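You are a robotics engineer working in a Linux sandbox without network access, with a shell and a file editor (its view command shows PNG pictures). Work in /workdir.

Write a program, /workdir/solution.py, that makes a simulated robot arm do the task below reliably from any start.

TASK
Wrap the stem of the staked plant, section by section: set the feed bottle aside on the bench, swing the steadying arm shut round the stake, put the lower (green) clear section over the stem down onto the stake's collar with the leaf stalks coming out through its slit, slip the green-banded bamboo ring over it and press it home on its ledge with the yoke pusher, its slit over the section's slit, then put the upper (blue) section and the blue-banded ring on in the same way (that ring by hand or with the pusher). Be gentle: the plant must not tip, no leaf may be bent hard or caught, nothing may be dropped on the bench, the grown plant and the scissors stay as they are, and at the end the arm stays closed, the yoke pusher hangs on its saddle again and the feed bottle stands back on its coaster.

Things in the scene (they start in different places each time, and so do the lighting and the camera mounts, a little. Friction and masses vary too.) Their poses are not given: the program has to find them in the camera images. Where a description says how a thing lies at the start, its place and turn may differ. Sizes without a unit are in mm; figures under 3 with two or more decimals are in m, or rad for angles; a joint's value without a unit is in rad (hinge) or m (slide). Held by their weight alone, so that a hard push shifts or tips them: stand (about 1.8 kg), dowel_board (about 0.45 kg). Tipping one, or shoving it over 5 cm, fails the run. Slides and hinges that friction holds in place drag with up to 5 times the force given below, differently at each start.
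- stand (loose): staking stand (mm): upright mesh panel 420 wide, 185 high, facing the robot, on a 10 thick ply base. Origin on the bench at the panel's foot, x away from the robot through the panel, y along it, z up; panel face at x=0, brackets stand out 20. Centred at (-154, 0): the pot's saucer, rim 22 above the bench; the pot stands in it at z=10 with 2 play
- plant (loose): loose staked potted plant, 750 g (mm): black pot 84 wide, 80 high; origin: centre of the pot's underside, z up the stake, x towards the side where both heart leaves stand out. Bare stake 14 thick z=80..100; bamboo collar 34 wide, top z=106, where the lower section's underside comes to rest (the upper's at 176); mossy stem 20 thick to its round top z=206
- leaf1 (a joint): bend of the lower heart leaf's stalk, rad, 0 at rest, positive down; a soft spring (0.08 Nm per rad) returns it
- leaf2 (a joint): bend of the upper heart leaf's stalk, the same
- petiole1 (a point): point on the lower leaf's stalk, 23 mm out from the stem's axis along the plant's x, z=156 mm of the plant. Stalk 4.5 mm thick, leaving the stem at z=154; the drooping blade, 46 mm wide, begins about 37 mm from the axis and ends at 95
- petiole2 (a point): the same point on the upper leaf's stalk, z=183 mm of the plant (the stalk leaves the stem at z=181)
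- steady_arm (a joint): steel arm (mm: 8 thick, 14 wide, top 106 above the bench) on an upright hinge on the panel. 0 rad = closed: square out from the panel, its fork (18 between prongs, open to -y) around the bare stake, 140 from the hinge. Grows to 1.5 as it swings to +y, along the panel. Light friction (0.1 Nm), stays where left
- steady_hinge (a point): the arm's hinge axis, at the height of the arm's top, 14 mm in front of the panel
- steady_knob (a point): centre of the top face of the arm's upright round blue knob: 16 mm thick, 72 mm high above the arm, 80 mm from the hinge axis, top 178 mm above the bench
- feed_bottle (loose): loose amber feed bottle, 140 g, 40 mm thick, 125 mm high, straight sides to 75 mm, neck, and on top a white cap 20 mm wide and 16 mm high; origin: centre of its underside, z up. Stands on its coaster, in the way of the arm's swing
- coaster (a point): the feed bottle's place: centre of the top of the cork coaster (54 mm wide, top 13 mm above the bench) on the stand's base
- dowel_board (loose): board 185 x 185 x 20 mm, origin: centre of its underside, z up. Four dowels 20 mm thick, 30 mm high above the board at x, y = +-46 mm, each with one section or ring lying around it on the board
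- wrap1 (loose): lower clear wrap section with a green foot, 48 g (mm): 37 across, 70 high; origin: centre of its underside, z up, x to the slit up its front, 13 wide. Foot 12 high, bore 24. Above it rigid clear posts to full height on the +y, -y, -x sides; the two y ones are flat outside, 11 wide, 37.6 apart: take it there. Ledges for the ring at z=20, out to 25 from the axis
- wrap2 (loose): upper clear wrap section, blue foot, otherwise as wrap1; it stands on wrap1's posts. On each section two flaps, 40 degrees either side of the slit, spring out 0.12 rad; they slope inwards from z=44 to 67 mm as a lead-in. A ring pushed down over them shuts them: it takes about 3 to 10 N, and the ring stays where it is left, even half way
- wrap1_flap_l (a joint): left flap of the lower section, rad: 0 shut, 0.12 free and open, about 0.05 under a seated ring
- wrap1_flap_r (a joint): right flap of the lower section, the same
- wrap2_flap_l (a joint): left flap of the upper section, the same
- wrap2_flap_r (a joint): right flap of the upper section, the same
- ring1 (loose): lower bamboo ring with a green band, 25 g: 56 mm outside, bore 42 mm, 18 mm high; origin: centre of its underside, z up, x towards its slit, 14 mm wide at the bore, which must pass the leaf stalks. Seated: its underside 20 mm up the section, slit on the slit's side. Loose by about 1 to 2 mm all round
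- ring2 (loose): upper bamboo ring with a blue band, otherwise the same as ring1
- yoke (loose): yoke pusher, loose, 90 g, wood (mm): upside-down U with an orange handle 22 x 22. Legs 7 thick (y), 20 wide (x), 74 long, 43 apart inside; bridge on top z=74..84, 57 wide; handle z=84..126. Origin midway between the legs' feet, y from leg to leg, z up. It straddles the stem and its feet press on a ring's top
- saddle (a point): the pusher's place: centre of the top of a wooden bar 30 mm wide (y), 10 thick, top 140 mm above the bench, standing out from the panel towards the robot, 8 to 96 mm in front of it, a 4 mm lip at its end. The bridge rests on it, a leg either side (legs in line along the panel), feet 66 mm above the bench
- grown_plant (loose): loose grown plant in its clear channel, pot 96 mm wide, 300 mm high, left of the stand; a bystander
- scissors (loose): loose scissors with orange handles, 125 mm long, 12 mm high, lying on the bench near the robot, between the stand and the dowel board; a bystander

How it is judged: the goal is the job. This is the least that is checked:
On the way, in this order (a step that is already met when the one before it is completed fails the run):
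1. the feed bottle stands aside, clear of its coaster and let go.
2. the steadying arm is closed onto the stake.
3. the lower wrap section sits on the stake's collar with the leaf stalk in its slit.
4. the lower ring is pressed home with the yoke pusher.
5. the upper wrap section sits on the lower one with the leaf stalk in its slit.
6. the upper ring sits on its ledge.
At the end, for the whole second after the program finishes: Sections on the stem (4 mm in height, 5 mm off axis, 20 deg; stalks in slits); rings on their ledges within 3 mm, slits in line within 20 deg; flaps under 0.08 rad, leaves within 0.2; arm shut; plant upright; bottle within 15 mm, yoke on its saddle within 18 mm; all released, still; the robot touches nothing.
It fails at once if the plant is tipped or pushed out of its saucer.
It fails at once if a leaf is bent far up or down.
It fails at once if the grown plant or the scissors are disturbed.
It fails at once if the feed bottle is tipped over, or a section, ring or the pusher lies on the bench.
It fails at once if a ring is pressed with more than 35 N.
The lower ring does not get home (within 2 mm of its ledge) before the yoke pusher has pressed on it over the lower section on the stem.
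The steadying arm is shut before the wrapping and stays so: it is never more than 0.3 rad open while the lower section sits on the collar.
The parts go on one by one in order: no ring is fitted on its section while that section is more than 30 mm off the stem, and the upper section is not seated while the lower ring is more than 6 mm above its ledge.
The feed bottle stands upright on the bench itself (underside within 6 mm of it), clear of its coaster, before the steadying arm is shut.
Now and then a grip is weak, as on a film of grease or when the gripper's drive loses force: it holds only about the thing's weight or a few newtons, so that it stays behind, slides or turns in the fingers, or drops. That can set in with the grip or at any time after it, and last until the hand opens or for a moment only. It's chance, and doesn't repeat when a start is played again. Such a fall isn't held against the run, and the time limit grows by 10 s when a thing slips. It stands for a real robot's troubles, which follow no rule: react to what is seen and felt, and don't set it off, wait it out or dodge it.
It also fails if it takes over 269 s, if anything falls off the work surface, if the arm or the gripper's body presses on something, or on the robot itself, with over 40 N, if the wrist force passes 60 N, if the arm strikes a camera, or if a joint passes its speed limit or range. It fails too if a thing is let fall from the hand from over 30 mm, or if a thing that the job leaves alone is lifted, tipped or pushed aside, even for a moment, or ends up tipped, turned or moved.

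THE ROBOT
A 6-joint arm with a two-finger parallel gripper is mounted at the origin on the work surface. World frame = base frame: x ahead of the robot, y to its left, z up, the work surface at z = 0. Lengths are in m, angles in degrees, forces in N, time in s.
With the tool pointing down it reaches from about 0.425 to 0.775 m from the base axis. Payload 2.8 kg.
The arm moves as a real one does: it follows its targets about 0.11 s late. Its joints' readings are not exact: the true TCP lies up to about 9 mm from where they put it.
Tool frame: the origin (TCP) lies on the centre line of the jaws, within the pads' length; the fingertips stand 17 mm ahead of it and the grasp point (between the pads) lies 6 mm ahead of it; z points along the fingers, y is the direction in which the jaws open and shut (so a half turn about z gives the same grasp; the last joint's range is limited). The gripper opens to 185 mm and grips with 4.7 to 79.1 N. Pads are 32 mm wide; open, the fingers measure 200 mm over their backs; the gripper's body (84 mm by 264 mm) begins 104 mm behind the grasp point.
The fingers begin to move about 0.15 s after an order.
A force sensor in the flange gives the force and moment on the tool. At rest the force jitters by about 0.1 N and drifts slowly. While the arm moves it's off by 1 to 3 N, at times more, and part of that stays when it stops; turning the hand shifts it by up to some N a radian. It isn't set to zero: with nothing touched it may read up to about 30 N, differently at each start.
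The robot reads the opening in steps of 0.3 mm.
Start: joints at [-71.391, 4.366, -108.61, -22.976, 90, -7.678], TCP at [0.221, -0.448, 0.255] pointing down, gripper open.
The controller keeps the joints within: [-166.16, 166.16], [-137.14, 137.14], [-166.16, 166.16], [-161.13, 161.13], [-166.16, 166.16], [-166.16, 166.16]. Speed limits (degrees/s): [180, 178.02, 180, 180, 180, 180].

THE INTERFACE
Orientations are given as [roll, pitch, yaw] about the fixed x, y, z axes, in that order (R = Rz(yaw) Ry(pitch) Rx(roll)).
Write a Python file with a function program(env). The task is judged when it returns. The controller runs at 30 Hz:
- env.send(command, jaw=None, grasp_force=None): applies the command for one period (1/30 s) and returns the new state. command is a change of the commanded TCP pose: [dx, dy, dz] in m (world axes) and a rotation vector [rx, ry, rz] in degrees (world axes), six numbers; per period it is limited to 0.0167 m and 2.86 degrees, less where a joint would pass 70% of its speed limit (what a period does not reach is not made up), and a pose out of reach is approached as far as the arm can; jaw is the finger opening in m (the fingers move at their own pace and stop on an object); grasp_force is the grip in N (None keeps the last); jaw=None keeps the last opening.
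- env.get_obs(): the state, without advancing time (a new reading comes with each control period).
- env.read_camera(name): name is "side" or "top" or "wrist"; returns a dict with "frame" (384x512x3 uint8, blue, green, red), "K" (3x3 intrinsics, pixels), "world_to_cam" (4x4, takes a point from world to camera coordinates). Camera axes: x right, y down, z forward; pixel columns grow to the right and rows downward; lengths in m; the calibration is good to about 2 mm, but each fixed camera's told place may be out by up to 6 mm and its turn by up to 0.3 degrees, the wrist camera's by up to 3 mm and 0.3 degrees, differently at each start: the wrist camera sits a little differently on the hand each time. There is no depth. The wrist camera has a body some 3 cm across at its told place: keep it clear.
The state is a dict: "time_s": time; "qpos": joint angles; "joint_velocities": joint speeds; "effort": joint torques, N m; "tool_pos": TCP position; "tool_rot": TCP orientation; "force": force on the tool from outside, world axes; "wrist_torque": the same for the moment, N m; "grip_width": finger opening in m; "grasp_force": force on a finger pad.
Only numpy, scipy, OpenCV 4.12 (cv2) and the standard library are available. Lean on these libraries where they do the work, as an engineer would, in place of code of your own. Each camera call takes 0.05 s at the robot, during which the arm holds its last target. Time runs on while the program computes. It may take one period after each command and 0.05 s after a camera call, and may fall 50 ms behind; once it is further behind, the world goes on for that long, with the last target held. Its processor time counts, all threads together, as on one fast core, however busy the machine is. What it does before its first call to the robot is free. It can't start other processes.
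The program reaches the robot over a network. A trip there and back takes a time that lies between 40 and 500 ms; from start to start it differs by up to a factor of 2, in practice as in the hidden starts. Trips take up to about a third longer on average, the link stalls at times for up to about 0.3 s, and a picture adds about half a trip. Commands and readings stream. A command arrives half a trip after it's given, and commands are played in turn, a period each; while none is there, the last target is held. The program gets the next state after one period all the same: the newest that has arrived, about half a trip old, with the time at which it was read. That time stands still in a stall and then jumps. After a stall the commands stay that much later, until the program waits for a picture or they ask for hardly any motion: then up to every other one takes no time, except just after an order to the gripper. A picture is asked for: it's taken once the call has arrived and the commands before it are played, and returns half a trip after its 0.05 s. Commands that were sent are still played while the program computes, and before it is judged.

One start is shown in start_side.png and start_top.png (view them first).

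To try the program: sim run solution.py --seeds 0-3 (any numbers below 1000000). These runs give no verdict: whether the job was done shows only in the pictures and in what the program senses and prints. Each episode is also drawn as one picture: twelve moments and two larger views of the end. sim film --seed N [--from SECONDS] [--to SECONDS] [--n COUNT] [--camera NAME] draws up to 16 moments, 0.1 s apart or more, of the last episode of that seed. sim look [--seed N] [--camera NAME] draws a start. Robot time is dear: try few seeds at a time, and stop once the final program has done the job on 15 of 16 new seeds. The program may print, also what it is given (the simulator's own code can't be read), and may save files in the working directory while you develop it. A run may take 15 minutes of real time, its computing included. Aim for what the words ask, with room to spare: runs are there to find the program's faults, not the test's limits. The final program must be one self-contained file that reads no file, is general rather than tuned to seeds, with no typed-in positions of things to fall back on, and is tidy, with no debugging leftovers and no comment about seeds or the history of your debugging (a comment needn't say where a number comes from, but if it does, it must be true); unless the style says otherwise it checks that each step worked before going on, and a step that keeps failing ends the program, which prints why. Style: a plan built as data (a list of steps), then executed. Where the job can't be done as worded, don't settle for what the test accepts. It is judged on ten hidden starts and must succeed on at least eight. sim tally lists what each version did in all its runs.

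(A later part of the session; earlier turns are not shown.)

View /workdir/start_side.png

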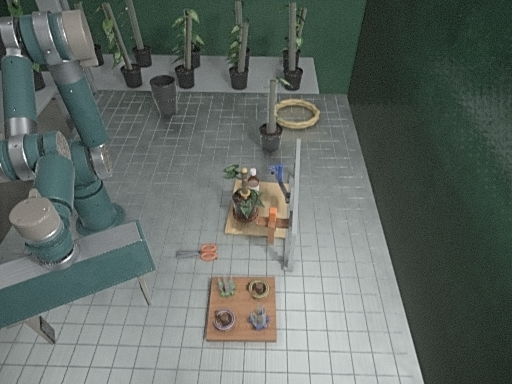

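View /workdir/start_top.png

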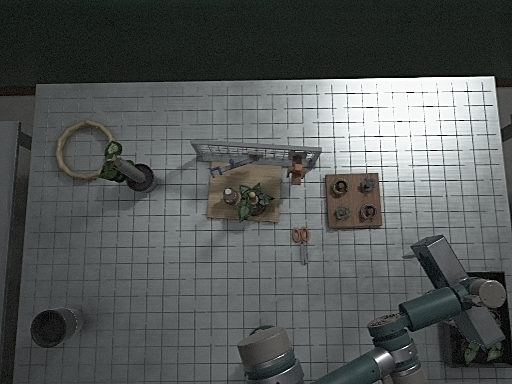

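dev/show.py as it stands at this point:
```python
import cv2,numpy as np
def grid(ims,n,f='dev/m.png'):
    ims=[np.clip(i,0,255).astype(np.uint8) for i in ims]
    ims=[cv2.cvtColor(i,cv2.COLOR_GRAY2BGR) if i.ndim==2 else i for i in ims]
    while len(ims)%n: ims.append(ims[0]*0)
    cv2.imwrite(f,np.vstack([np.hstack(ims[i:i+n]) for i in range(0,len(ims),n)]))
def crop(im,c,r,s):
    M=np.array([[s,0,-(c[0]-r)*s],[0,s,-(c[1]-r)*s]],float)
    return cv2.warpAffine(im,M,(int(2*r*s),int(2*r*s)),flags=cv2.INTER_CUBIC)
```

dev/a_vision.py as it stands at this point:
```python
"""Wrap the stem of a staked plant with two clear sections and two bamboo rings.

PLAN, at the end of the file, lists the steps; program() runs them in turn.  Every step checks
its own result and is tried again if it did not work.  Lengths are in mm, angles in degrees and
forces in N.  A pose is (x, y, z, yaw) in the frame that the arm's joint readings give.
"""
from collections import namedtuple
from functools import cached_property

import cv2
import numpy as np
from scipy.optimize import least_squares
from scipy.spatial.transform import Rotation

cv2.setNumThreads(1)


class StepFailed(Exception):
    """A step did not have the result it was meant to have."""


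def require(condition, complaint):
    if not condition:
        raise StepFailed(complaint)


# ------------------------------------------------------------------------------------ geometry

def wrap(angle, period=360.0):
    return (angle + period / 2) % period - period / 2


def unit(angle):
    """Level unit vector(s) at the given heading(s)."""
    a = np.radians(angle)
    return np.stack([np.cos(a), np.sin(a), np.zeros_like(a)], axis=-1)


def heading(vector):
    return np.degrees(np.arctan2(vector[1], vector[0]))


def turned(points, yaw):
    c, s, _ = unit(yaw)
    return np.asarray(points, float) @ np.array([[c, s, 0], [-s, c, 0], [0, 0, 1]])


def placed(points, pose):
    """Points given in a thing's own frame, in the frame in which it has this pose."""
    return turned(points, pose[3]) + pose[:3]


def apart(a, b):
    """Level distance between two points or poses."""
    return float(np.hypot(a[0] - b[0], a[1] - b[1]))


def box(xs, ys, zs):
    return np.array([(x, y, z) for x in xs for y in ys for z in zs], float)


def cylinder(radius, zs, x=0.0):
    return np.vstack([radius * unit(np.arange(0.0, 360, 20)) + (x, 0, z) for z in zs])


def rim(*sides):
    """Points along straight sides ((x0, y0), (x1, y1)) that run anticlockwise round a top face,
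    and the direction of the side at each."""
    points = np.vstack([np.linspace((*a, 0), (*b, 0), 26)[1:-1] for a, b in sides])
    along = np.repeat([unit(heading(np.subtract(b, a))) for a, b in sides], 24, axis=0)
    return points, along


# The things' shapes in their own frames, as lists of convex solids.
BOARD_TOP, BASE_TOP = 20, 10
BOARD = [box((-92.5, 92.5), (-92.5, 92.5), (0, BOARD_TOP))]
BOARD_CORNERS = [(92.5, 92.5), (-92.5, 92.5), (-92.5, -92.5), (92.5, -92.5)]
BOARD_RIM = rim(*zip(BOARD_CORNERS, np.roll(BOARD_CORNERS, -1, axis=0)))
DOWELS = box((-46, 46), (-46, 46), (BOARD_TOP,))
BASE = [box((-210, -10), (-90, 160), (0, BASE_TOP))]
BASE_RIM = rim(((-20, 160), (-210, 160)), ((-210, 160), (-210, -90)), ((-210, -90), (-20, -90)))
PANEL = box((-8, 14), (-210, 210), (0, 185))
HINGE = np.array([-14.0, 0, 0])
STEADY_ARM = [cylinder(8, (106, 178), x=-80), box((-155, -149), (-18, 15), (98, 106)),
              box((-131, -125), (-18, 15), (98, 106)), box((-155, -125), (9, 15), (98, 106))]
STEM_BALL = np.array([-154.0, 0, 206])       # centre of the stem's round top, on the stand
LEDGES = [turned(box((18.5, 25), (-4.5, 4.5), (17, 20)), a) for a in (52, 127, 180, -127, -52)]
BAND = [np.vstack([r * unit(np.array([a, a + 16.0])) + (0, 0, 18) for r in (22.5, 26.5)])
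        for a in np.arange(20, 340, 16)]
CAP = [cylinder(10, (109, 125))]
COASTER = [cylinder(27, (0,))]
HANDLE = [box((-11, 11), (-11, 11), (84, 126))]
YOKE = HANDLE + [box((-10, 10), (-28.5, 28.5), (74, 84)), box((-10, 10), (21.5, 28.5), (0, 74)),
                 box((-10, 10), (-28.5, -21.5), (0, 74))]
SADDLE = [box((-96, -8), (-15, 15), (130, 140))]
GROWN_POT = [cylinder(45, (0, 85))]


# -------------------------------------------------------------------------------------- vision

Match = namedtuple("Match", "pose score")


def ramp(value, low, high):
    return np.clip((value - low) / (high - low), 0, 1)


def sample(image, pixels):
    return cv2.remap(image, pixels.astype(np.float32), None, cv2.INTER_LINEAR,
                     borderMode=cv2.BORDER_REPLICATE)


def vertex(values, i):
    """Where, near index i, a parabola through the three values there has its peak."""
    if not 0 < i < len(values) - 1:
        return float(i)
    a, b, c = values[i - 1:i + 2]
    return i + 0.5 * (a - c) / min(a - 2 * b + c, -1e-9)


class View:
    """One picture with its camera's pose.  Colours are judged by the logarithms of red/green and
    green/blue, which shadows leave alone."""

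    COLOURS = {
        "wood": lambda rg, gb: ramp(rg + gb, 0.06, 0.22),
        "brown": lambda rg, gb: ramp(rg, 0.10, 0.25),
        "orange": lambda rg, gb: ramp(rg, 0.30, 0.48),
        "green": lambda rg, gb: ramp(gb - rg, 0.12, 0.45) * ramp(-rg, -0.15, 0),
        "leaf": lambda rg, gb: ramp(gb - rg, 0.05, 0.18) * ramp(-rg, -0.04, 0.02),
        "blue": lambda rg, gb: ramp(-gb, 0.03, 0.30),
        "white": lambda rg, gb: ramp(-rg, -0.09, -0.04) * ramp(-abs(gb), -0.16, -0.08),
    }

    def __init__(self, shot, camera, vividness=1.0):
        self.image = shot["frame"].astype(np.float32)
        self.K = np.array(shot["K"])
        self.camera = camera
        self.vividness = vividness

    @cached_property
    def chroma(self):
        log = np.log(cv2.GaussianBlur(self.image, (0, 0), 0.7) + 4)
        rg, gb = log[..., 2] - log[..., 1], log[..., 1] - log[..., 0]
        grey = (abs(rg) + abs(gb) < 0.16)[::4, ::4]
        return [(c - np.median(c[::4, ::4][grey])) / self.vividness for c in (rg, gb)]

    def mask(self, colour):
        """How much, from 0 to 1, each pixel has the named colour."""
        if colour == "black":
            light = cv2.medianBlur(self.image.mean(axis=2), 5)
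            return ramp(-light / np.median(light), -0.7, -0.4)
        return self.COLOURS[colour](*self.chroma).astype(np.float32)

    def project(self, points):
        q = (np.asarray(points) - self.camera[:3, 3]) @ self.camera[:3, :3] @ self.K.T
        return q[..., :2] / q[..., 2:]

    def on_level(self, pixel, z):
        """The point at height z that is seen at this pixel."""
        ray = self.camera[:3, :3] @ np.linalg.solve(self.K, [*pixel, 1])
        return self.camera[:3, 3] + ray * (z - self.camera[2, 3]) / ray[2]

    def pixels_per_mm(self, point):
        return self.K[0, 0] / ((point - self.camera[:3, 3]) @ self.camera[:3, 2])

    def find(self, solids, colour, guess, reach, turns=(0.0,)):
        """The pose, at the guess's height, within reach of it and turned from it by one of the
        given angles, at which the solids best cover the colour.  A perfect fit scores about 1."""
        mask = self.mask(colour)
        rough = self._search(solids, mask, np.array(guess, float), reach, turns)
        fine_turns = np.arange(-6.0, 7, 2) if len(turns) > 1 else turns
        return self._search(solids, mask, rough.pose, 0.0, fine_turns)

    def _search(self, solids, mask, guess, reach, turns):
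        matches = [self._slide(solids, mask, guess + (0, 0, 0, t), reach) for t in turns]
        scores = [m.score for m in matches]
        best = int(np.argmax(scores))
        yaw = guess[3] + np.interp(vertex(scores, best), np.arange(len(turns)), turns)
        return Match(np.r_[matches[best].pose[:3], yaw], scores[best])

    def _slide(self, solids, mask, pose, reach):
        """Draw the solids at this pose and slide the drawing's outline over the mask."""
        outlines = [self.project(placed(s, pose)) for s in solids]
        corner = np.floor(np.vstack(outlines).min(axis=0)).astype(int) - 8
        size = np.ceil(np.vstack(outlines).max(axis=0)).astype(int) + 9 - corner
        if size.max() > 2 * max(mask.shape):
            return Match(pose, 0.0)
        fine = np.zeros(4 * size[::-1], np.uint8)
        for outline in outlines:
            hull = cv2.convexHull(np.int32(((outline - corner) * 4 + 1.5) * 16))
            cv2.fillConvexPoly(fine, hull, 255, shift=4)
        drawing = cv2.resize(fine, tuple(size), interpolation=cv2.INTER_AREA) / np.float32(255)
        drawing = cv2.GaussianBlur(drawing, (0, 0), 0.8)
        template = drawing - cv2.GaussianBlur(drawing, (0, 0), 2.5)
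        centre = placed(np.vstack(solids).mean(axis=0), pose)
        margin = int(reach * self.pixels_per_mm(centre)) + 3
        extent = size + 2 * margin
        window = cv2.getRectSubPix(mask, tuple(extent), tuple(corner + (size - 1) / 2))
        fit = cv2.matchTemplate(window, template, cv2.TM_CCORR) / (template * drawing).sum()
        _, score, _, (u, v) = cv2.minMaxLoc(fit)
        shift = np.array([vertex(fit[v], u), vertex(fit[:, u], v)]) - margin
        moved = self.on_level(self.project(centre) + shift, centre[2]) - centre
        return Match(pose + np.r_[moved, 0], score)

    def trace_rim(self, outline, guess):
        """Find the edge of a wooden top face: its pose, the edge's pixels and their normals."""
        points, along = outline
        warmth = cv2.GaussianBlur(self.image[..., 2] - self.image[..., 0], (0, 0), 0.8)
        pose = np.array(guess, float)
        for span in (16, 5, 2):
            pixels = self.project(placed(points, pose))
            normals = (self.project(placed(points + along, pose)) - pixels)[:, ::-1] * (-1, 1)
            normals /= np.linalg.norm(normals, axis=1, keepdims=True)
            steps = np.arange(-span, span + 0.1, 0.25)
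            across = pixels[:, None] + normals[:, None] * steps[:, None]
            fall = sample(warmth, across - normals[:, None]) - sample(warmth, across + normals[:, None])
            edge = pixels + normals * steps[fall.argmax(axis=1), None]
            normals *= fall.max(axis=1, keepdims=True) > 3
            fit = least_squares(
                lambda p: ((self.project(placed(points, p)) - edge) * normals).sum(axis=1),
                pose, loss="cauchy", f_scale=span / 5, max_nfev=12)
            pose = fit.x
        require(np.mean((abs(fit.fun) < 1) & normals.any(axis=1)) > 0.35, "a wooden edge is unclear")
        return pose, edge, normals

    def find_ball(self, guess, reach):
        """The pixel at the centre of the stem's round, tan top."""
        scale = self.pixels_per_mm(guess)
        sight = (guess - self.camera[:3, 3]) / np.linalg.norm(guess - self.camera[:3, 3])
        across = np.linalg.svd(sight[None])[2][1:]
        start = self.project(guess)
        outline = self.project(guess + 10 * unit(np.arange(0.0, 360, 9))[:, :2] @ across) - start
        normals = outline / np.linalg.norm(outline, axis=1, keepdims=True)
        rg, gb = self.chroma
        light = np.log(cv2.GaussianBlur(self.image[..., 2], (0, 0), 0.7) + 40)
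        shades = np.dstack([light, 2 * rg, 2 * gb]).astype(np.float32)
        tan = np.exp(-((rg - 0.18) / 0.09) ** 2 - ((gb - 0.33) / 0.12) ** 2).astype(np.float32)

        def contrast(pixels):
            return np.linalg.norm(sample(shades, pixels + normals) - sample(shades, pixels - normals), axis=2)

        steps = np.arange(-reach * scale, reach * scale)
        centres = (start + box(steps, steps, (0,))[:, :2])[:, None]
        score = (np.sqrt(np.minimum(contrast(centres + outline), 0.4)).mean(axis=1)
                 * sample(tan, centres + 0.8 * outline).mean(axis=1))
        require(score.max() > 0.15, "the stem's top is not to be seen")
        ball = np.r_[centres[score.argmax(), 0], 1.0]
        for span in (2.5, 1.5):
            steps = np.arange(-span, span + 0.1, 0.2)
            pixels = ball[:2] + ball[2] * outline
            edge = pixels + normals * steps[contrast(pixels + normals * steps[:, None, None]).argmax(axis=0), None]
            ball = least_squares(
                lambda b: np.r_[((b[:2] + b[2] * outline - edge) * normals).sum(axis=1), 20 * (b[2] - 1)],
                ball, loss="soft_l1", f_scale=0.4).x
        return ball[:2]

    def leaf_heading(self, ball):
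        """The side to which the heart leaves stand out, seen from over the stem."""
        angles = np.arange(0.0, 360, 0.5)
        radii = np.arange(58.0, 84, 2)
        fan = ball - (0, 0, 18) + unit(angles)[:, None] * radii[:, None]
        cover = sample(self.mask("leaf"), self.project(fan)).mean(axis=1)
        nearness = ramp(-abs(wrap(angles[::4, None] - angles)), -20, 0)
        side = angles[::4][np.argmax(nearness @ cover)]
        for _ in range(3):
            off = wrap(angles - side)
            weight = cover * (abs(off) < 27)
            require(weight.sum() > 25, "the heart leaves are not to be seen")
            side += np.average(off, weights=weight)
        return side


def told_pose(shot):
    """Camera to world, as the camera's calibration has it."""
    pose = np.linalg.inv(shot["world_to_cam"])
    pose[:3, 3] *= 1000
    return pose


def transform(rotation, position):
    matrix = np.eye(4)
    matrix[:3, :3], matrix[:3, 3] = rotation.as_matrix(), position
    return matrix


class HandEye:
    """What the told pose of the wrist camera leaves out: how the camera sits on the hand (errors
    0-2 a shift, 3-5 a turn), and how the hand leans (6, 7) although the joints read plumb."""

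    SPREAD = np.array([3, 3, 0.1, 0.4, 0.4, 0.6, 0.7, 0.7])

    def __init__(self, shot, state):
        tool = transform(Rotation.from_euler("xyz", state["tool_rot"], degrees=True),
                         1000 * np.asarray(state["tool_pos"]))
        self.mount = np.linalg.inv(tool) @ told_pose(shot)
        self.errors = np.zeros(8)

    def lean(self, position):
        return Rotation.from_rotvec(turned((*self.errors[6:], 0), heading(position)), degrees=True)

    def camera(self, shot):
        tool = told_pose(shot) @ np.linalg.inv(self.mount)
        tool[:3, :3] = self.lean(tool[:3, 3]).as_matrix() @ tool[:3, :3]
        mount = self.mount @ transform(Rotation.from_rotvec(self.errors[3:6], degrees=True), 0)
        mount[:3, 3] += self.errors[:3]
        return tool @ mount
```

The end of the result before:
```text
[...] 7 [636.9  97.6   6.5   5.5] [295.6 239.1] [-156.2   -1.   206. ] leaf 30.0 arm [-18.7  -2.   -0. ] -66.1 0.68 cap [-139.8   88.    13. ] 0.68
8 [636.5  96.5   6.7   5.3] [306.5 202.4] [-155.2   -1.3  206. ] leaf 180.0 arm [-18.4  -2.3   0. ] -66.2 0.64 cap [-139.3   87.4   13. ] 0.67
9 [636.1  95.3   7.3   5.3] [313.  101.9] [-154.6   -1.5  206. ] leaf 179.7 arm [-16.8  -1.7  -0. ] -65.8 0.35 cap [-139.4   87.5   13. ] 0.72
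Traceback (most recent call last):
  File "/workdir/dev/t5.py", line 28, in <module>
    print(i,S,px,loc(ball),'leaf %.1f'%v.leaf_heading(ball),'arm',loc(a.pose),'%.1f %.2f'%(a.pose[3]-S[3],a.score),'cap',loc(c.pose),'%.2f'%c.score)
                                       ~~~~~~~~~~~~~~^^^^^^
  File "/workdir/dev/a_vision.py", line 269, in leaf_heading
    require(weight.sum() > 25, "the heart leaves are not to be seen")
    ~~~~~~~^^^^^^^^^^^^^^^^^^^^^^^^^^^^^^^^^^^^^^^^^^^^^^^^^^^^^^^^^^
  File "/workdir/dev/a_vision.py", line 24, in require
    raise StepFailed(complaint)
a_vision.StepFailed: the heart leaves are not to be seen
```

```bash
cd /workdir; for s in 8 9 10 15 17 20 21 25 27 31 34 39 40 41 43 47 52 55; do sim look --seed $s --camera wrist; done | tail -1; python3 -c "
import sys;sys.path.insert(0,'dev')
from show import *
grid([cv2.resize(cv2.imread('pics/look_%d.png'%k)[:280,:280],None,fx=1.2,fy=1.2) for k in range(65,83)],6)"
```

View /workdir/dev/m.png

```text
picture: /workdir/pics/look_82.png
```

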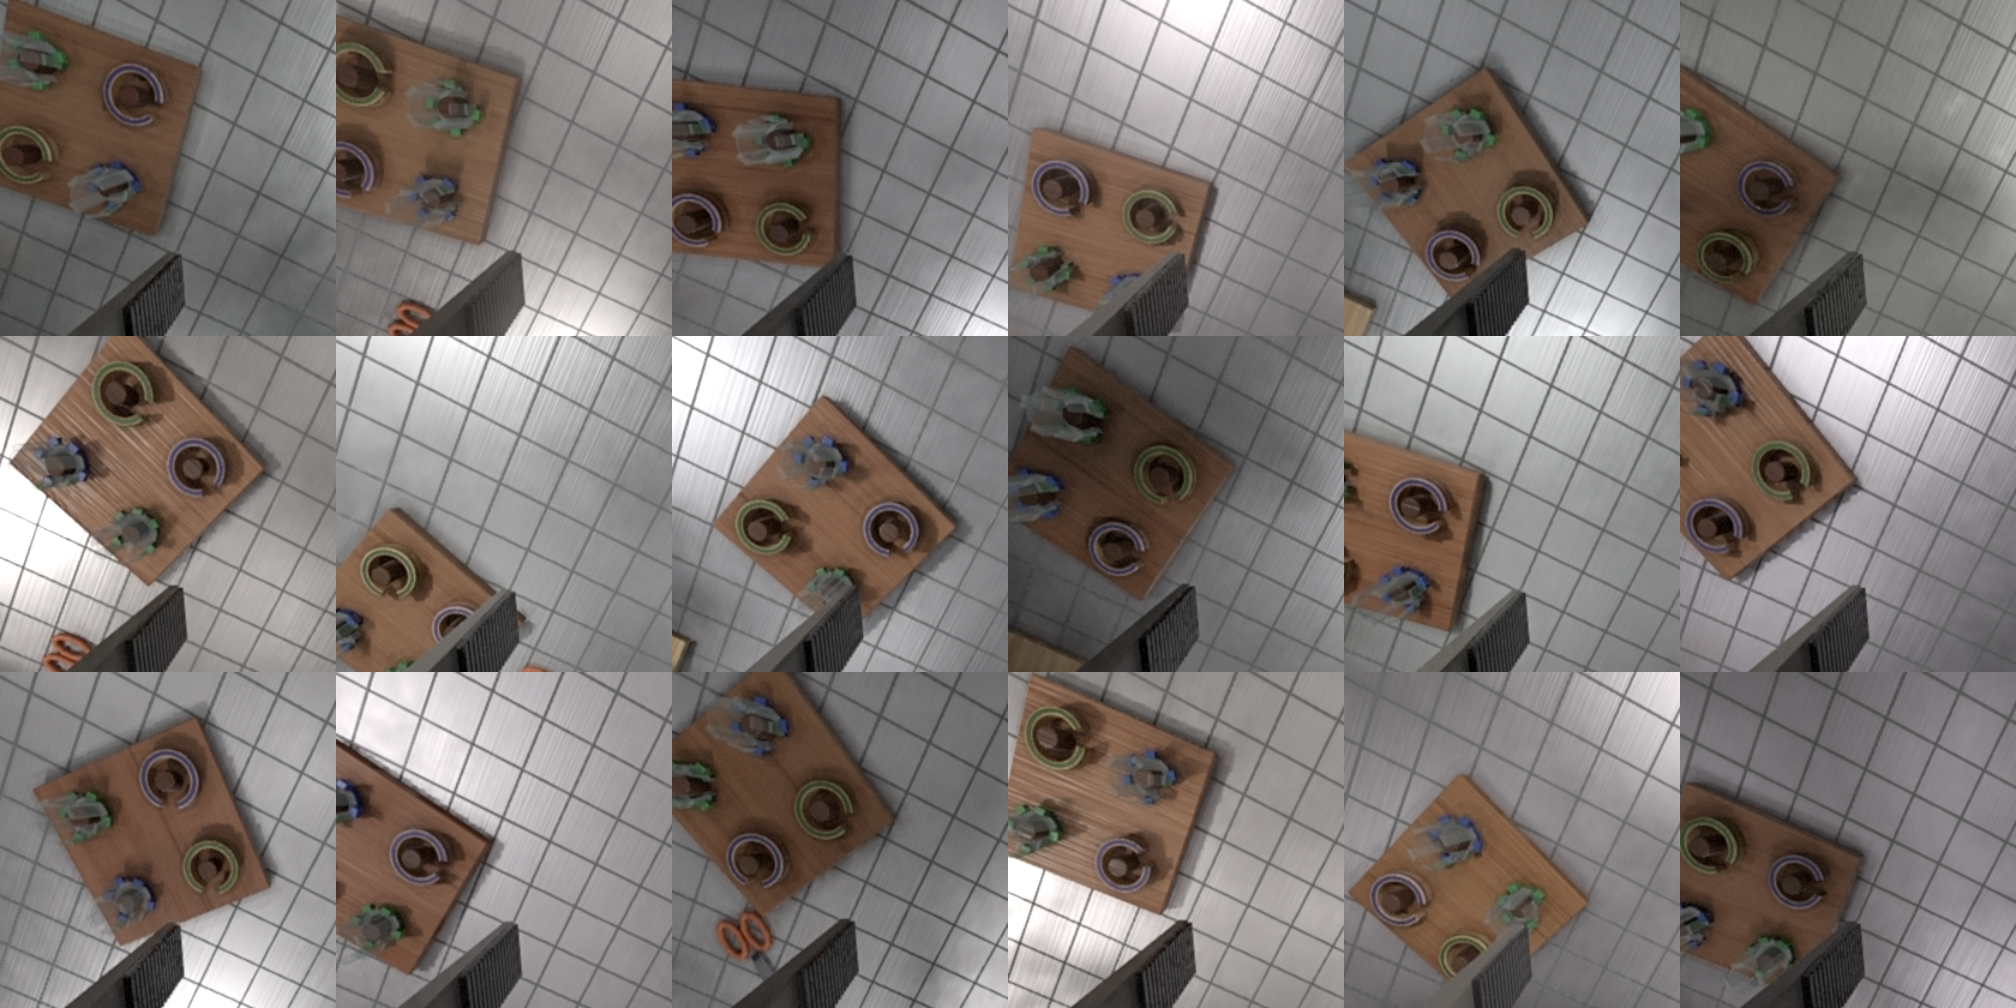

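```bash
cd /workdir; python3 - <<'E'
s=open('dev/a_vision.py').read()
s=s.replace(", vividness=1.0","").replace("        self.vividness = vividness\n","").replace("[(c - np.median(c[::4, ::4][grey])) / self.vividness for","[c - np.median(c[::4, ::4][grey]) for")
s=s.replace('''        "brown": lambda rg, gb: ramp(rg, 0.10, 0.25),
        "orange": lambda rg, gb: ramp(rg, 0.30, 0.48),
''','''        "red": lambda rg, gb: 3 * ramp(rg, 0.0, 0.6),
        "cork": lambda rg, gb: ramp(rg, 0.10, 0.25),
        "green band": lambda rg, gb: ramp(gb - rg, 0.06, 0.20) * ramp(-rg, -0.16, -0.06),
        "blue band": lambda rg, gb: ramp(-gb, -0.02, 0.10),
''')
s=s.replace('''        return self.COLOURS[colour](*self.chroma).astype(np.float32)
''','''        mask = self.COLOURS[colour](*self.chroma).astype(np.float32)
        return mask * self.dark_lines if colour.endswith("band") else mask
''').replace('''    def mask(self''','''    @cached_property
    def dark_lines(self):
        """A ring's band is a dark line between two light rims."""
        disc = cv2.getStructuringElement(cv2.MORPH_ELLIPSE, (11, 11))
        red = np.log(cv2.GaussianBlur(self.image[..., 2], (0, 0), 0.6) + 4)
        return ramp(cv2.morphologyEx(red, cv2.MORPH_BLACKHAT, disc), 0.08, 0.35)

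    def mask(self''')
s=s.replace("SADDLE = [box((-96, -8), (-15, 15), (130, 140))]","SADDLE = [box((-100, -8), (-15, 15), (130, 140))]")
open('dev/a_vision.py','w').write(s)
E
cat > dev/b_robot.py <<'E'


# --------------------------------------------------------------------------------------- robot

PERIOD = 1 / 30
FINGERTIP = 17                                        # below the TCP
HAND_BODY = box((-42, 42), (-132, 132), (98,))        # its underside, from the TCP
WRIST_RANGE = 160


class Robot:
    """Moves the hand, always pointing down.  The joints stick by a millimetre or two, so a trim
    is added to the commands until the measured position is the wanted one."""

    def __init__(self, env):
        self.env = env
        shot = env.read_camera("wrist")
        self.state = env.get_obs()
        self.eye = HandEye(shot, self.state)
        self.goal = np.r_[1000 * np.asarray(self.state["tool_pos"]), self.state["tool_rot"][2]]
        self.trim = np.zeros(4)
        self.sent = self._command()
        self.forces = [self.state["force"]]

    @property
    def pose(self):
        yaw = self.goal[3] + wrap(self.state["tool_rot"][2] - self.goal[3])
        return np.r_[1000 * np.asarray(self.state["tool_pos"]), yaw]

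    @property
    def opening(self):
        return 1000 * self.state["grip_width"]

    def force(self, periods=2):
        return np.mean(self.forces[-periods:], axis=0)

    def _command(self):
        target = self.goal + self.trim
        down = Rotation.from_euler("xyz", (180, 0, target[3]), degrees=True)
        return target[:3], self.eye.lean(target).inv() * down

    def tick(self, **grip):
        position, rotation = self._command()
        step = np.r_[(position - self.sent[0]) / 1000,
                     (rotation * self.sent[1].inv()).as_rotvec(degrees=True)]
        self.sent = position, rotation
        self.state = self.env.send(step, **grip)
        self.forces = self.forces[-9:] + [self.state["force"]]

    def wait(self, seconds):
        for _ in range(round(seconds / PERIOD)):
            self.tick()

    def move(self, pose, speed=300.0):
        start, change = self.goal, np.asarray(pose, float) - self.goal
        length, turn = np.linalg.norm(change[:3]), abs(change[3])
        seconds = max(1.57 * length / speed, np.sqrt(length / 250), turn / 50, np.sqrt(turn / 100))
        for share in eased(seconds):
            self.goal = start + share * change
            self.tick()

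    def move_z(self, z, speed=300.0):
        self.move((*self.goal[:2], z, self.goal[3]), speed)

    def come_to_rest(self):
        self.wait(0.25)
        for _ in range(45):
            if (np.abs(self.state["joint_velocities"]).max() < 0.8
                    and np.abs(self.goal - self.pose).max() < 5):
                return
            self.tick()

    def settle(self, tolerance=0.35):
        """Come to rest in free space, and trim until the hand is where it should be."""
        self.come_to_rest()
        for _ in range(50):
            error = self.goal - self.pose
            if np.linalg.norm(error * (1, 1, 0.4, 0.5)) < tolerance:
                return
            self.trim += 1.8 * PERIOD * error
            self.tick()
        require(np.abs(self.goal - self.pose).max() < 3, "the hand does not get where it is sent")

    def feel_down(self, stages, limit, unloaded=None):
        """Go straight down through (height, speed) stages.  Returns the height at which the hand
        is pushed up with the limit's force, or None if it gets to the last height freely."""
        unloaded = self.force(5) if unloaded is None else unloaded
        stages = list(stages)
        floor, trim = stages[-1][0], self.trim.copy()
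        while self.pose[2] > floor + 0.4 and self.goal[2] > floor - 8:
            if (self.force() - unloaded)[2] > limit:
                height = self.pose[2]
                self.goal[2] = height
                self.tick()
                return height
            speed = next((v for z, v in stages if self.goal[2] > z), 2.5)
            self.goal[2] -= speed * PERIOD
            self.trim[:2] += 1.5 * PERIOD * (self.goal - self.pose)[:2]
            self.trim = np.clip(self.trim, trim - 4, trim + 4)
            self.tick()
        return None

    def set_jaw(self, opening, force=None):
        self.tick(jaw=opening / 1000, grasp_force=force)

    def await_jaw(self):
        """Wait until the fingers stand still."""
        self.wait(0.35)
        seen = {}
        for _ in range(90):
            self.tick()
            seen[self.state["time_s"]] = self.opening
            if len(seen) >= 5 and np.ptp(list(seen.values())[-5:]) < 0.4:
                return

    def jaw(self, opening, force=None):
        self.set_jaw(opening, force)
        self.await_jaw()

    def shoot(self):
        self.come_to_rest()
        return self.env.read_camera("wrist")

    def view(self, shot):
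        return View(shot, self.eye.camera(shot))

    def look(self):
        return self.view(self.shoot())

    def camera_over(self, point, z, yaw):
        """The hand's pose, at height z, that puts the wrist camera straight over a point."""
        offset = turned(self.eye.mount[:3, 3] * (1, -1, 0), yaw)
        return np.r_[(point[:3] - offset)[:2], z, yaw]

    @staticmethod
    def wrist_allows(pose):
        base_turn = heading(pose) - np.degrees(np.arcsin(67 / np.hypot(*pose[:2])))
        return abs(pose[3] - base_turn) < WRIST_RANGE


def eased(seconds):
    """The share of a smooth move that is done after each control period."""
    return (1 - np.cos(np.linspace(0, np.pi, int(seconds / PERIOD) + 2)[1:])) / 2
E
cat > dev/c_job.py <<'E'


# ----------------------------------------------------------------------------------------- job

# marks and colour: what the camera looks for; width, tips, force: the grip's width, the height of
# the fingertips on the thing, and the grip's force.
Thing = namedtuple("Thing", "name marks colour width tips force")
WRAP1 = Thing("lower section", LEDGES, "green", 37.6, 44, 25)
WRAP2 = Thing("upper section", LEDGES, "blue", 37.6, 44, 25)
RING1 = Thing("lower ring", BAND, "green band", 56, 2.5, 15)
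RING2 = Thing("upper ring", BAND, "blue band", 56, 2.5, 15)
BOTTLE = Thing("feed bottle", CAP, "white", 20, 107, 35)
PUSHER = Thing("yoke pusher", YOKE, "red", 22, 88, 35)
PARTS = (WRAP1, RING1, WRAP2, RING2)

ALL_ROUND = np.arange(-180.0, 180, 10)
NEARBY = np.arange(-12.0, 13, 6)
STEM_TOP, COLLAR_TOP, COASTER_TOP, PUSHER_FEET = 216, 116, 13, 66     # above the bench
SECTION_HEIGHT, LEDGE, RING_HEIGHT = 70, 20, 18
HEADROOM = 232              # what the hand carries clears the stand above this height


class Job:
    """What is known of the scene, and the steps of the plan."""

    def __init__(self, env):
        self.env = env
        self.robot = Robot(env)
        self.poses = {}         # of the loose things, by name
        self.held = None        # the thing in the hand
        self.in_hand = None     # its pose in the hand's level frame
        self.stand = self.board = self.saddle = self.grown_pot = None
        self.ball = self.leaves = self.knob = self.coaster = None

    # ---- finding things

    def overview(self):
        """Rough places of everything, from the camera over the bench."""
        shot = self.env.read_camera("top")
        view = View(shot, told_pose(shot))
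        stand = view.find(BASE, "wood", np.r_[view.on_level(view.K[:2, 2], 0), 0], 450,
                          np.arange(-30.0, 31, 6))
        require(stand.score > 0.35, "the stand is not to be seen")
        self.stand = stand.pose
        board = view.find(BOARD, "wood", self.on_stand(-150, -430, 0), 250, np.arange(-45.0, 45, 7.5))
        require(board.score > 0.35, "the dowel board is not to be seen")
        self.board = board.pose
        self.saddle = view.find(YOKE, "red", self.on_stand(-52, -150, PUSHER_FEET), 45).pose
        self.poses[PUSHER.name] = self.saddle
        self.grown_pot = view.find(GROWN_POT, "black", self.on_stand(-100, 420, 0), 200).pose

    def on_stand(self, x, y, z):
        return np.r_[placed((x, y, z), self.stand), self.stand[3]]

    def survey(self):
        """Look at the board and the stand with the hand turned three ways, and touch the board.
        That fixes the wrist camera's errors along with the places of both."""
        robot = self.robot
        board_shots, stand_shots = [], []
        robot.set_jaw(185)
        for turn in (-30, 40, 110):
            self.travel((*self.board[:2], 150, heading(self.board) + turn))
            board_shots.append(robot.shoot())
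        board_top = self.touch_board()
        stem = placed(STEM_BALL, self.stand)
        for turn in (80, 0, -90):
            self.travel((*stem[:2], 262, self.stand[3] + turn))
            stand_shots.append(robot.shoot())
        self.calibrate(board_shots, stand_shots, board_top)
        self.identify_parts([robot.view(shot) for shot in board_shots])
        self.knob = self.find_knob(robot.view(stand_shots[0]), np.arange(-90.0, 5, 3))

    def touch_board(self):
        robot = self.robot
        robot.set_jaw(0, 10)
        height = BOARD_TOP + FINGERTIP
        poses = [np.r_[self.board[:2], height, robot.goal[3] + t] for t in sorted(ALL_ROUND, key=abs)]
        pose = next(filter(self.hand_fits, poses), None)
        require(pose is not None, "no room for the hand over the dowel board")
        robot.move((*pose[:2], 135, pose[3]))
        robot.await_jaw()
        robot.move_z(height + 18, 200)
        robot.come_to_rest()
        touched = robot.feel_down([(height - 15, 12)], 3.5)
        robot.move_z(135)
        robot.set_jaw(185)
        require(touched is not None, "the dowel board is not felt")
        return touched - FINGERTIP

    def calibrate(self, board_shots, stand_shots, board_top):
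        """One least-squares fit of the camera's errors, the board, the stand and the stem's top."""
        eye = self.robot.eye
        rims, balls = [], []
        for shot in board_shots:
            view = self.robot.view(shot)
            board, *edge = view.trace_rim(BOARD_RIM, (*self.board[:2], board_top, self.board[3]))
            rims.append((shot, view, BOARD_RIM[0], slice(8, 12), *edge))
        for shot in stand_shots:
            view = self.robot.view(shot)
            base, *edge = view.trace_rim(BASE_RIM, (*self.stand[:2], board_top - 10, self.stand[3]))
            rims.append((shot, view, BASE_RIM[0], slice(12, 16), *edge))
            ball = placed(STEM_BALL - (0, 0, BASE_TOP), base)
            balls.append((view, view.find_ball(ball, 6)))

        def misfit(x):
            eye.errors = x[:8]
            terms = [0.5 * x[:8] / eye.SPREAD,
                     [5 * (x[10] - board_top), 0.5 * (x[18] - x[14] + BASE_TOP - STEM_BALL[2])]]
            for shot, view, points, pose, edge, normals in rims:
                view.camera = eye.camera(shot)
                terms.append(0.5 * ((view.project(placed(points, x[pose])) - edge) * normals).sum(axis=1))
            return np.concatenate(terms + [view.project(x[16:]) - pixel for view, pixel in balls] * 4)

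        x = np.r_[eye.errors, board, base, ball]
        for loss in ("soft_l1", "cauchy"):
            x = least_squares(misfit, x, loss=loss, f_scale=0.4, max_nfev=15, ftol=1e-4).x
        worst = np.abs(misfit(x)[-2 * len(balls):]).max()
        if worst > 2.5:
            eye.errors = np.zeros(8)
            raise StepFailed("the views of the stem's top disagree")
        self.board = x[8:12] - (0, 0, BOARD_TOP, 0)
        self.stand = x[12:16] - (0, 0, BASE_TOP, 0)
        self.ball = np.r_[x[16:18], self.stand[2] + STEM_BALL[2]]

    def identify_parts(self, views):
        """Which part lies round which dowel, and where its slit points."""
        dowels = list(placed(DOWELS, self.board))
        for part in (RING2, RING1, WRAP1, WRAP2):
            matches = [views[1].find(part.marks, part.colour, np.r_[d, 0], 10, ALL_ROUND) for d in dowels]
            dowel = dowels.pop(int(np.argmax([m.score for m in matches])))
            match = best(v.find(part.marks, part.colour, np.r_[dowel, 0], 10, ALL_ROUND) for v in views)
            require(match.score > 0.35, f"the {part.name} is not on the dowel board")
            self.poses[part.name] = match.pose

    def find_knob(self, view, swings):
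        arm = view.find(STEADY_ARM, "blue", self.on_stand(*HINGE), 2, swings)
        knob = view.find(STEADY_ARM[:1], "blue", arm.pose, 5)
        require(knob.score > 0.4, "the steadying arm's knob is not to be seen")
        return placed((-80, 0, 0), knob.pose)

    def swing(self):
        """How far open the steadying arm is."""
        return wrap(self.stand[3] - heading(placed(HINGE, self.stand) - self.knob))

    def look_at_plant(self):
        """From straight over the stem: the side the leaves are on, and the bottle."""
        self.travel(self.robot.camera_over(self.ball, self.stand[2] + 255, self.stand[3] - 90))
        view = self.robot.look()
        self.leaves = view.leaf_heading(self.ball)
        bottle = view.find(CAP, "white", self.on_stand(-125, 80, COASTER_TOP), 35)
        require(bottle.score > 0.35, "the feed bottle is not to be seen")
        self.poses[BOTTLE.name] = self.coaster = bottle.pose

    def look_at_stem(self):
        """With the empty hand over the stem, as it is when a part goes on, find the top anew."""
        self.robot.set_jaw(110)
        self.travel((*self.ball[:2], self.stand[2] + 255, wrap(self.leaves + 180)))
        view = self.robot.look()
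        self.ball = view.on_level(view.find_ball(self.ball, 5), self.ball[2])
        return view

    # ---- moving about

    def hand_fits(self, pose, margin=12):
        """Whether the wrist can turn so, with the hand's body clear of the panel and the pusher."""
        body = placed(HAND_BODY + np.sign(HAND_BODY) * (margin, margin, -3), pose)
        across = turned(self.saddle[:3] - self.stand[:3], -self.stand[3])[1]
        obstacles = [placed(PANEL, self.stand), placed(SADDLE[0], self.on_stand(0, across, 4))]
        obstacles += [placed(s, (*self.saddle[:2], self.stand[2] + PUSHER_FEET, self.saddle[3])) for s in YOKE]
        return self.robot.wrist_allows(pose) and not any(
            solid[:, 2].max() - self.stand[2] > body[0, 2] - self.board[2]
            and cv2.intersectConvexConvex(footprint(solid), footprint(body))[0] > 0 for solid in obstacles)

    def safe_height(self):
        hanging = -self.in_hand[2] if self.held else 0
        return self.stand[2] + HEADROOM + max(hanging, FINGERTIP)

    def travel(self, pose):
        """Go to a pose over the top of everything; a small shift is made directly."""
        robot = self.robot
        if apart(pose, robot.goal) > 20:
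            safe = self.safe_height()
            robot.move_z(max(robot.goal[2], safe))
            robot.move((*pose[:2], max(pose[2], safe), pose[3]))
        robot.move(pose)

    def hand_for(self, pose):
        """The hand's pose that gives the held thing this pose."""
        yaw = wrap(pose[3] - self.in_hand[3])
        return np.r_[np.asarray(pose[:3]) - turned(self.in_hand[:3], yaw), yaw]

    def held_pose(self):
        hand = self.robot.pose
        return np.r_[placed(self.in_hand[:3], hand), hand[3] + self.in_hand[3]]

    def lower(self, stages, limit, unloaded=None):
        """Robot.feel_down, with heights that are the held thing's."""
        drop = self.in_hand[2]
        height = self.robot.feel_down([(z - drop, v) for z, v in stages], limit, unloaded)
        return None if height is None else height + drop

    # ---- taking and letting go

    def take(self, thing, yaw, hover, turns=(0.0,)):
        """Come down on a thing from a hover above the grip, the hand at this yaw, and grip it."""
        robot, pose = self.robot, self.poses[thing.name]
        height = pose[2] + thing.tips + FINGERTIP
        robot.set_jaw(thing.width + 40)
        self.travel((*pose[:2], height + hover, yaw))
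        seen = robot.look().find(thing.marks, thing.colour, pose, 8, turns)
        require(seen.score > 0.3, f"the {thing.name} is not where it was")
        self.poses[thing.name] = seen.pose
        robot.set_jaw(thing.width + 18)
        robot.move((*seen.pose[:2], height + hover, yaw + seen.pose[3] - pose[3]))
        blocked = robot.feel_down([(height + 8, 60), (height, 20)], 7)
        require(blocked is None or blocked < height + 2, f"the fingers do not get round the {thing.name}")
        robot.settle(0.5)
        robot.jaw(0, thing.force)
        require(abs(robot.opening - thing.width) < 3, f"the {thing.name} is not properly gripped")
        gripped = robot.look().find(thing.marks, thing.colour, seen.pose, 4, turns)
        pose = gripped.pose if gripped.score > 0.3 else seen.pose
        hand = robot.pose
        self.held = thing
        self.in_hand = np.r_[turned(pose[:3] - hand[:3], -hand[3]), wrap(pose[3] - hand[3])]

    def check_hold(self):
        thing = self.held
        seen = self.robot.look().find(thing.marks, thing.colour, self.held_pose(), 10)
        require(abs(self.robot.opening - thing.width) < 3, f"the {thing.name} has slipped out of the hand")

    def let_go(self, spare=16):
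        self.robot.wait(0.2)
        self.poses[self.held.name] = self.held_pose()
        self.robot.jaw(self.held.width + spare)
        self.held = None

    def withdraw(self, rise):
        self.robot.move_z(self.robot.goal[2] + rise, 110)

    # ---- the bottle

    def parking_spot(self):
        """Bare bench by the base's near left corner, in reach and far from the grown plant."""
        spots = [self.on_stand(-252, y, 0) for y in range(120, 201, 20)]
        spots += [self.on_stand(x, 202, 0) for x in range(-230, -149, 20)]
        return max(spots, key=lambda s: min(apart(s, self.grown_pot), 220)
                   + 2 * min(np.hypot(*s[:2]), 430) - 0.1 * apart(s, self.coaster))

    def carry_bottle(self, target):
        robot = self.robot
        self.take(BOTTLE, self.stand[3] - 90, 45)
        height = self.coaster[2] + 8 - self.in_hand[2]
        robot.move_z(height, 60)
        self.check_hold()
        over = self.hand_for((*target[:3], self.held_pose()[3]))
        robot.move((*over[:2], height, over[3]), 160)
        robot.settle(1.0)
        self.check_hold()
        landed = self.lower([(target[2] + 6, 25), (target[2] - 6, 10)], 4)
        require(landed is not None, "the feed bottle does not touch down")
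        self.let_go(30)
        self.withdraw(45)
        seen = robot.look().find(CAP, "white", target, 15)
        require(seen.score > 0.3 and apart(seen.pose, target) < 6, "the feed bottle is not standing in its place")
        self.poses[BOTTLE.name] = seen.pose

    def park_bottle(self):
        self.carry_bottle(self.parking_spot())

    def return_bottle(self):
        self.carry_bottle(self.coaster)

    # ---- the steadying arm

    def shut_arm(self):
        """Lead the knob round between fingers that do not quite grip it."""
        robot, hinge, play = self.robot, placed(HINGE, self.stand), 2.0
        height = self.stand[2] + 158 + FINGERTIP

        def on_arc(swing):
            yaw = self.stand[3] - swing
            return np.r_[(hinge - 80 * unit(yaw))[:2], height, yaw]

        start, end = self.swing(), -np.degrees(play / 80)
        robot.set_jaw(34, 20)
        self.travel(on_arc(start) + (0, 0, 32, 0))
        robot.settle(1.0)
        require(robot.feel_down([(height, 40)], 6) is None, "the fingers do not get round the knob")
        robot.jaw(16 + 2 * play)
        unloaded = robot.force(5)
        for share in eased(0.8 + abs(start - end) / 30):
            if np.linalg.norm(robot.force() - unloaded) > 35:
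                break
            robot.goal = on_arc(start + share * (end - start))
            robot.tick()
        robot.settle(0.8)
        robot.jaw(34)
        self.withdraw(30)
        self.knob = self.find_knob(self.look_at_stem(), np.arange(-90.0, 5, 3))
        require(self.swing() < 2.5, "the steadying arm is not shut")

    # ---- sections and rings

    def fetch_part(self, part):
        robot = self.robot
        self.take(part, wrap(self.poses[part.name][3] + 180), 42 if part.marks is LEDGES else 80, NEARBY)
        robot.move_z(robot.goal[2] + 36, 60)
        self.check_hold()
        self.travel((*self.on_stand(-180, -90, 0)[:2], self.safe_height(), wrap(self.leaves - self.in_hand[3])))
        self.check_hold()

    def fit_section(self, section, below):
        robot = self.robot
        seat = self.poses[below.name][2] + SECTION_HEIGHT if below else self.stand[2] + COLLAR_TOP
        top = self.stand[2] + STEM_TOP
        self.fetch_part(section)
        self.in_hand[[1, 3]] = 0, 180
        self.travel(self.hand_for((*self.ball[:2], top + 8, self.leaves)))
        robot.settle()
        height = self.lower([(top - 12, 14), (seat + 6, 28), (seat - 6, 9)], 4)
        require(height is not None and abs(height - seat) < 4, f"the {section.name} does not get to its seat")
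        self.let_go()
        self.poses[section.name][2] = height
        self.withdraw(40)
        robot.jaw(90)
        robot.look().find(section.marks, section.colour, self.poses[section.name], 4, NEARBY)

    def slip_ring(self, ring, section, home):
        robot, seat = self.robot, self.poses[section.name]
        top = max(self.stand[2] + STEM_TOP, seat[2] + SECTION_HEIGHT)
        self.fetch_part(ring)
        centre = placed((0.5, 0, 0), seat)
        over = self.hand_for((*centre[:2], top + 10, seat[3]))
        robot.move_z(max(over[2], robot.goal[2]))
        self.travel(over)
        robot.settle()
        unloaded = robot.force(5)
        caught = self.lower([(seat[2] + 76, 28), (seat[2] + 63, 12)], 4, unloaded)
        require(caught is None, f"the {ring.name} catches on the top of its section")
        if home:
            height = self.lower([(seat[2] + LEDGE + 5, 18), (seat[2] + LEDGE - 3, 6)], 15, unloaded)
        else:
            height = self.lower([(seat[2] + 36, 18)], 14, unloaded)
        self.let_go()
        self.withdraw(45)
        robot.look().find(ring.marks, ring.colour, self.poses[ring.name], 6, NEARBY)

    # ---- the pusher

    def take_pusher(self):
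        robot = self.robot
        robot.set_jaw(100)
        self.travel(robot.camera_over(self.saddle, self.safe_height(), self.stand[3]))
        guess = np.r_[self.saddle[:2], self.stand[2] + PUSHER_FEET, self.stand[3]]
        seen = robot.look().find(YOKE, "red", guess, 25, NEARBY)
        self.saddle = self.poses[PUSHER.name] = seen.pose
        self.take(PUSHER, seen.pose[3], 55)
        robot.move_z(robot.goal[2] + 15, 60)
        self.check_hold()
        robot.move_z(self.safe_height(), 150)
        self.check_hold()

    def press_ring(self, ring, section):
        robot, seat = self.robot, self.poses[section.name]
        self.take_pusher()
        home = seat[2] + LEDGE + RING_HEIGHT
        self.travel(self.hand_for((*placed((1, 0, 0), seat)[:2], seat[2] + SECTION_HEIGHT + 14, seat[3])))
        robot.settle()
        unloaded = robot.force(5)
        caught = self.lower([(seat[2] + 63, 16)], 4, unloaded)
        require(caught is None, "the pusher catches on the section")
        height = self.lower([(home + 5, 14), (home - 4, 6)], 17, unloaded)
        self.withdraw(45)
        robot.move_z(self.safe_height())
        require(height is not None and height < home + 1.5, f"the {ring.name} does not go home")

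    def hang_pusher(self):
        robot = self.robot
        self.travel(self.hand_for(self.saddle + (0, 0, 90, 0)))
        robot.settle(0.8)
        self.check_hold()
        height = self.lower([(self.saddle[2] + 68, 30), (self.saddle[2] + 7, 60), (self.saddle[2] - 6, 10)], 4.5)
        require(height is not None and abs(height - self.saddle[2]) < 4, "the pusher does not come to rest on its saddle")
        self.let_go(30)
        self.withdraw(55)
        seen = robot.look().find(YOKE, "red", self.saddle, 15)
        self.look_at_stem()


def best(matches):
    return max(matches, key=lambda match: match.score)


def footprint(solid):
    return cv2.convexHull(np.float32(solid[:, :2]))


# ---------------------------------------------------------------------------------------- plan

Step = namedtuple("Step", "title action arguments", defaults=[()])
PLAN = [
    Step("find the stand and the board", Job.overview),
    Step("survey with the wrist camera", Job.survey),
    Step("find the leaves and the bottle", Job.look_at_plant),
    Step("set the bottle aside", Job.park_bottle),
    Step("shut the steadying arm", Job.shut_arm),
    Step("fit the lower section", Job.fit_section, (WRAP1, None)),
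    Step("slip on the lower ring", Job.slip_ring, (RING1, WRAP1, False)),
    Step("press the lower ring home", Job.press_ring, (RING1, WRAP1)),
    Step("hang up the pusher", Job.hang_pusher),
    Step("fit the upper section", Job.fit_section, (WRAP2, WRAP1)),
    Step("slip on the upper ring", Job.slip_ring, (RING2, WRAP2, True)),
    Step("put the bottle back", Job.return_bottle),
]
ATTEMPTS = 1


def program(env):
    job = Job(env)
    for step in PLAN:
        for attempt in range(1, ATTEMPTS + 1):
            try:
                step.action(job, *step.arguments)
                break
            except StepFailed as failure:
                print(f"{step.title}, attempt {attempt}: {failure}")
        else:
            print(f"Stopped: could not {step.title}.")
            return
    print("The stem is wrapped.")
E
sed -i 's/SPREAD = np.array(\[3, 3, 0.1,/SPREAD = np.array([3, 3, 3,/' dev/a_vision.py
cat > dev/harness.py <<'E'

# ===== development harness: records everything =====
import pickle as _pk, time as _tm
_program=program
def program(env):
    np.set_printoptions(precision=1,suppress=True,linewidth=200)
    R=dict(shots=[],ticks=[],finds=[],log=[]);J={}
    def now(): return env.get_obs()['time_s'] if not R['ticks'] else R['ticks'][-1][0]['time_s']
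    def log(*a): R['log'].append('%6.1f '%now()+' '.join(('%.2f'%x if isinstance(x,float) else str(x)) for x in a))
    class Env:
        def get_obs(s): return env.get_obs()
        def read_camera(s,n):
            c=env.read_camera(n);c['i']=len(R['shots']);c['t']=now();c['n']=n;R['shots'].append(c);return c
        def send(s,c,**k):
            o=env.send(c,**k);r=J['j'].robot;R['ticks'].append((o,r.goal.copy(),r.trim.copy()));return o
    vi=View.__init__
    def vinit(s,shot,cam): vi(s,shot,cam);s.i=shot['i'];shot['cam']=cam
    View.__init__=vinit
    vf=View.find
    def find(s,solids,colour,guess,reach,turns=(0.,)):
        m=vf(s,solids,colour,guess,reach,turns)
        if len(turns)<32 or m.score>.45:
            log('   find #%d'%s.i,colour,m.pose,'d',m.pose-guess,m.score)
        R['finds'].append((s.i,solids,colour,np.array(guess,float),m.pose,m.score));return m
    View.find=find
    ji=Job.__init__
    def jinit(s,e): J['j']=s;ji(s,e)
    Job.__init__=jinit
    def after(cls,name,f):
        g=getattr(cls,name)
        def h(s,*a,**k):
            r=g(s,*a,**k);log('  ',name,*f(s,r,a));return r
        setattr(cls,name,h)
    after(Job,'calibrate',lambda s,r,a:(np.round(s.robot.eye.errors,2).tolist(),'board',s.board,'stand',s.stand,'ball',turned(s.ball-s.stand[:3],-s.stand[3])))
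    after(Job,'take',lambda s,r,a:(a[0].name,s.in_hand,s.robot.opening))
    after(Job,'lower',lambda s,r,a:([round(float(z),1) for z,v in a[0]],r,'xyerr',(s.robot.pose-s.robot.goal)[:2]))
    after(Job,'look_at_stem',lambda s,r,a:(turned(s.ball-s.stand[:3],-s.stand[3]),'leaves',s.leaves))
    after(Job,'find_knob',lambda s,r,a:(turned(r-s.stand[:3],-s.stand[3]),apart(r,placed(HINGE,s.stand))))
    for i,st in enumerate(PLAN):
        def act(j,*a,st=st):
            log(st.title)
            try: st.action(j,*a)
            except StepFailed as e: log('FAILED',e);raise
        PLAN[i]=st._replace(action=act)
    if '_inject' in globals(): _inject(log)
    try: _program(Env())
    finally:
        j=J['j'];tag='%d_%d'%(_tm.time()%1e6,abs(R['shots'][1]['world_to_cam'][0][3])*1e5%1000)
        for n in('wrist','side'): Env().read_camera(n)
        _pk.dump(R,open('/workdir/data/run_%s.pkl'%tag,'wb'));open('/workdir/data/run_%s.txt'%tag,'w').write('\n'.join(R['log'])+'\n');print('tag',tag,'t',now())
E
cat > dev/build.sh <<'E'
cd /workdir; cat dev/a_vision.py dev/b_robot.py dev/c_job.py > solution.py; cat solution.py dev/harness.py > dev/run.py
E
sh dev/build.sh; time sim run dev/run.py --seeds 1; cat $(ls -t data/*.txt|head -1)
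```

```text
seed 1: ran (34.13 s, 1.17 s of it while the program computed)
  peaks (forces smoothed over 0.04 s; joint_speed as a share of its limit): {'wrist_N': 18.5, 'joint_speed': 0.42}
  printed:
    set the bottle aside, attempt 1: the feed bottle is not standing in its place
    Stopped: could not set the bottle aside.
    tag 219252_4 t 32.2083
seed 1 drawn, picture: /workdir/pics/film_5_1.png
1 run
   0.1 find the stand and the board
   0.3    find #1 wood [627.9 101.2   0.    6.3] d [ 82.8 103.6   0.    6.3] 0.81
   0.3    find #1 wood [ 415.5 -315.9    0.     9.3] d [-110.5   26.8    0.     3. ] 1.03
   0.3    find #1 red [584.6 -34.6  66.    6.3] d [-8. 19.  0.  0.] 0.76
   0.4    find #1 black [568.2 425.    0.    6.3] d [ 85.8 -82.7   0.    0. ] 0.60
   0.4 survey with the wrist camera
  19.1    calibrate [1.7, 1.1, -1.32, -0.07, 0.03, -0.05, -0.06, 0.95] board [ 421.4 -325.     5.4    8.7] stand [633.7  94.3   8.1   5.4] ball [-151.4   -0.2  206. ]
  19.1    find #3 blue band [ 460.3 -272.    25.4 -124.6] d [   0.5    0.5   -0.  -124.6] 1.00
  19.1    find #2 blue band [ 460.4 -271.3   25.4 -124.2] d [   0.5    1.2   -0.  -124.2] 0.98
  19.1    find #3 blue band [ 460.3 -272.    25.4 -124.6] d [   0.5    0.5   -0.  -124.6] 1.00
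  19.1    find #4 blue band [ 460.8 -272.3   25.4 -122.6] d [   1.     0.2   -0.  -122.6] 0.96
  19.1    find #3 green band [ 369.  -286.2   25.4  166. ] d [  0.1   0.3  -0.  166. ] 0.94
  19.1    find #2 green band [ 369.3 -285.6   25.4  146.3] d [  0.3   0.8  -0.  146.3] 0.50
  19.1    find #3 green band [ 369.  -286.2   25.4  166. ] d [  0.1   0.3  -0.  166. ] 0.94
  19.1    find #4 green band [ 369.7 -286.4   25.4  164.7] d [  0.8   0.   -0.  164.7] 0.95
  19.1    find #3 green [ 383.7 -378.4   25.4 -115.6] d [   0.9   -1.1   -0.  -115.6] 0.80
  19.1    find #2 green [ 383.3 -378.    25.4 -116. ] d [   0.5   -0.6   -0.  -116. ] 0.69
  19.1    find #3 green [ 383.7 -378.4   25.4 -115.6] d [   0.9   -1.1   -0.  -115.6] 0.80
  19.1    find #4 green [ 383.1 -377.8   25.4 -118.4] d [   0.3   -0.4   -0.  -118.4] 0.68
  19.1    find #3 blue [ 473.9 -363.3   25.4  145. ] d [  0.2   0.2  -0.  145. ] 0.64
  19.1    find #2 blue [ 473.8 -363.2   25.4  144. ] d [ -0.    0.3  -0.  144. ] 0.82
  19.1    find #3 blue [ 473.9 -363.3   25.4  145. ] d [  0.2   0.2  -0.  145. ] 0.64
  19.1    find #4 blue [ 473.5 -362.3   25.4  143.8] d [ -0.3   1.2  -0.  143.8] 0.58
  19.1    find #5 blue [622.5  93.8   8.1 -58.2] d [  2.7   0.8  -0.  -63.6] 0.72
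  19.1    find #5 blue [623.   94.5   8.1 -58.2] d [0.6 0.7 0.  0. ] 0.74
  19.1    find_knob [-46.1  72.9  -0. ] 79.67
  19.1 find the leaves and the bottle
  21.4    find #8 white [487.  167.9  21.1   5.4] d [-14.7   5.8  -0.    0. ] 0.67
  21.4 set the bottle aside
  22.9    find #9 white [488.4 167.7  21.1   5.4] d [ 1.5 -0.2  0.   0. ] 0.53
  25.6    find #10 white [483.7 174.5  21.1   5.4] d [-4.8  6.8  0.   0. ] 0.35
  25.6    take feed bottle [  -7.3   -4.2 -123.8   90. ] 19.17
  26.4    find #11 white [483.1 173.5  28.9   5.4] d [ 0.1 -0.9  0.   0. ] 0.31
  28.5    find #12 white [372.3 225.5  30.    5.4] d [ 4.4 -4.1  0.   0. ] 0.24
  30.3    lower [14.1, 2.1] 7.27 xyerr [0.7 0.5]
  32.2    find #13 white [372.7 226.2   8.1   5.4] d [ 5.  -3.5  0.   0. ] 0.39
  32.2 FAILED the feed bottle is not standing in its place

real	2m11.120s
user	0m0.070s
sys	0m0.032s
```

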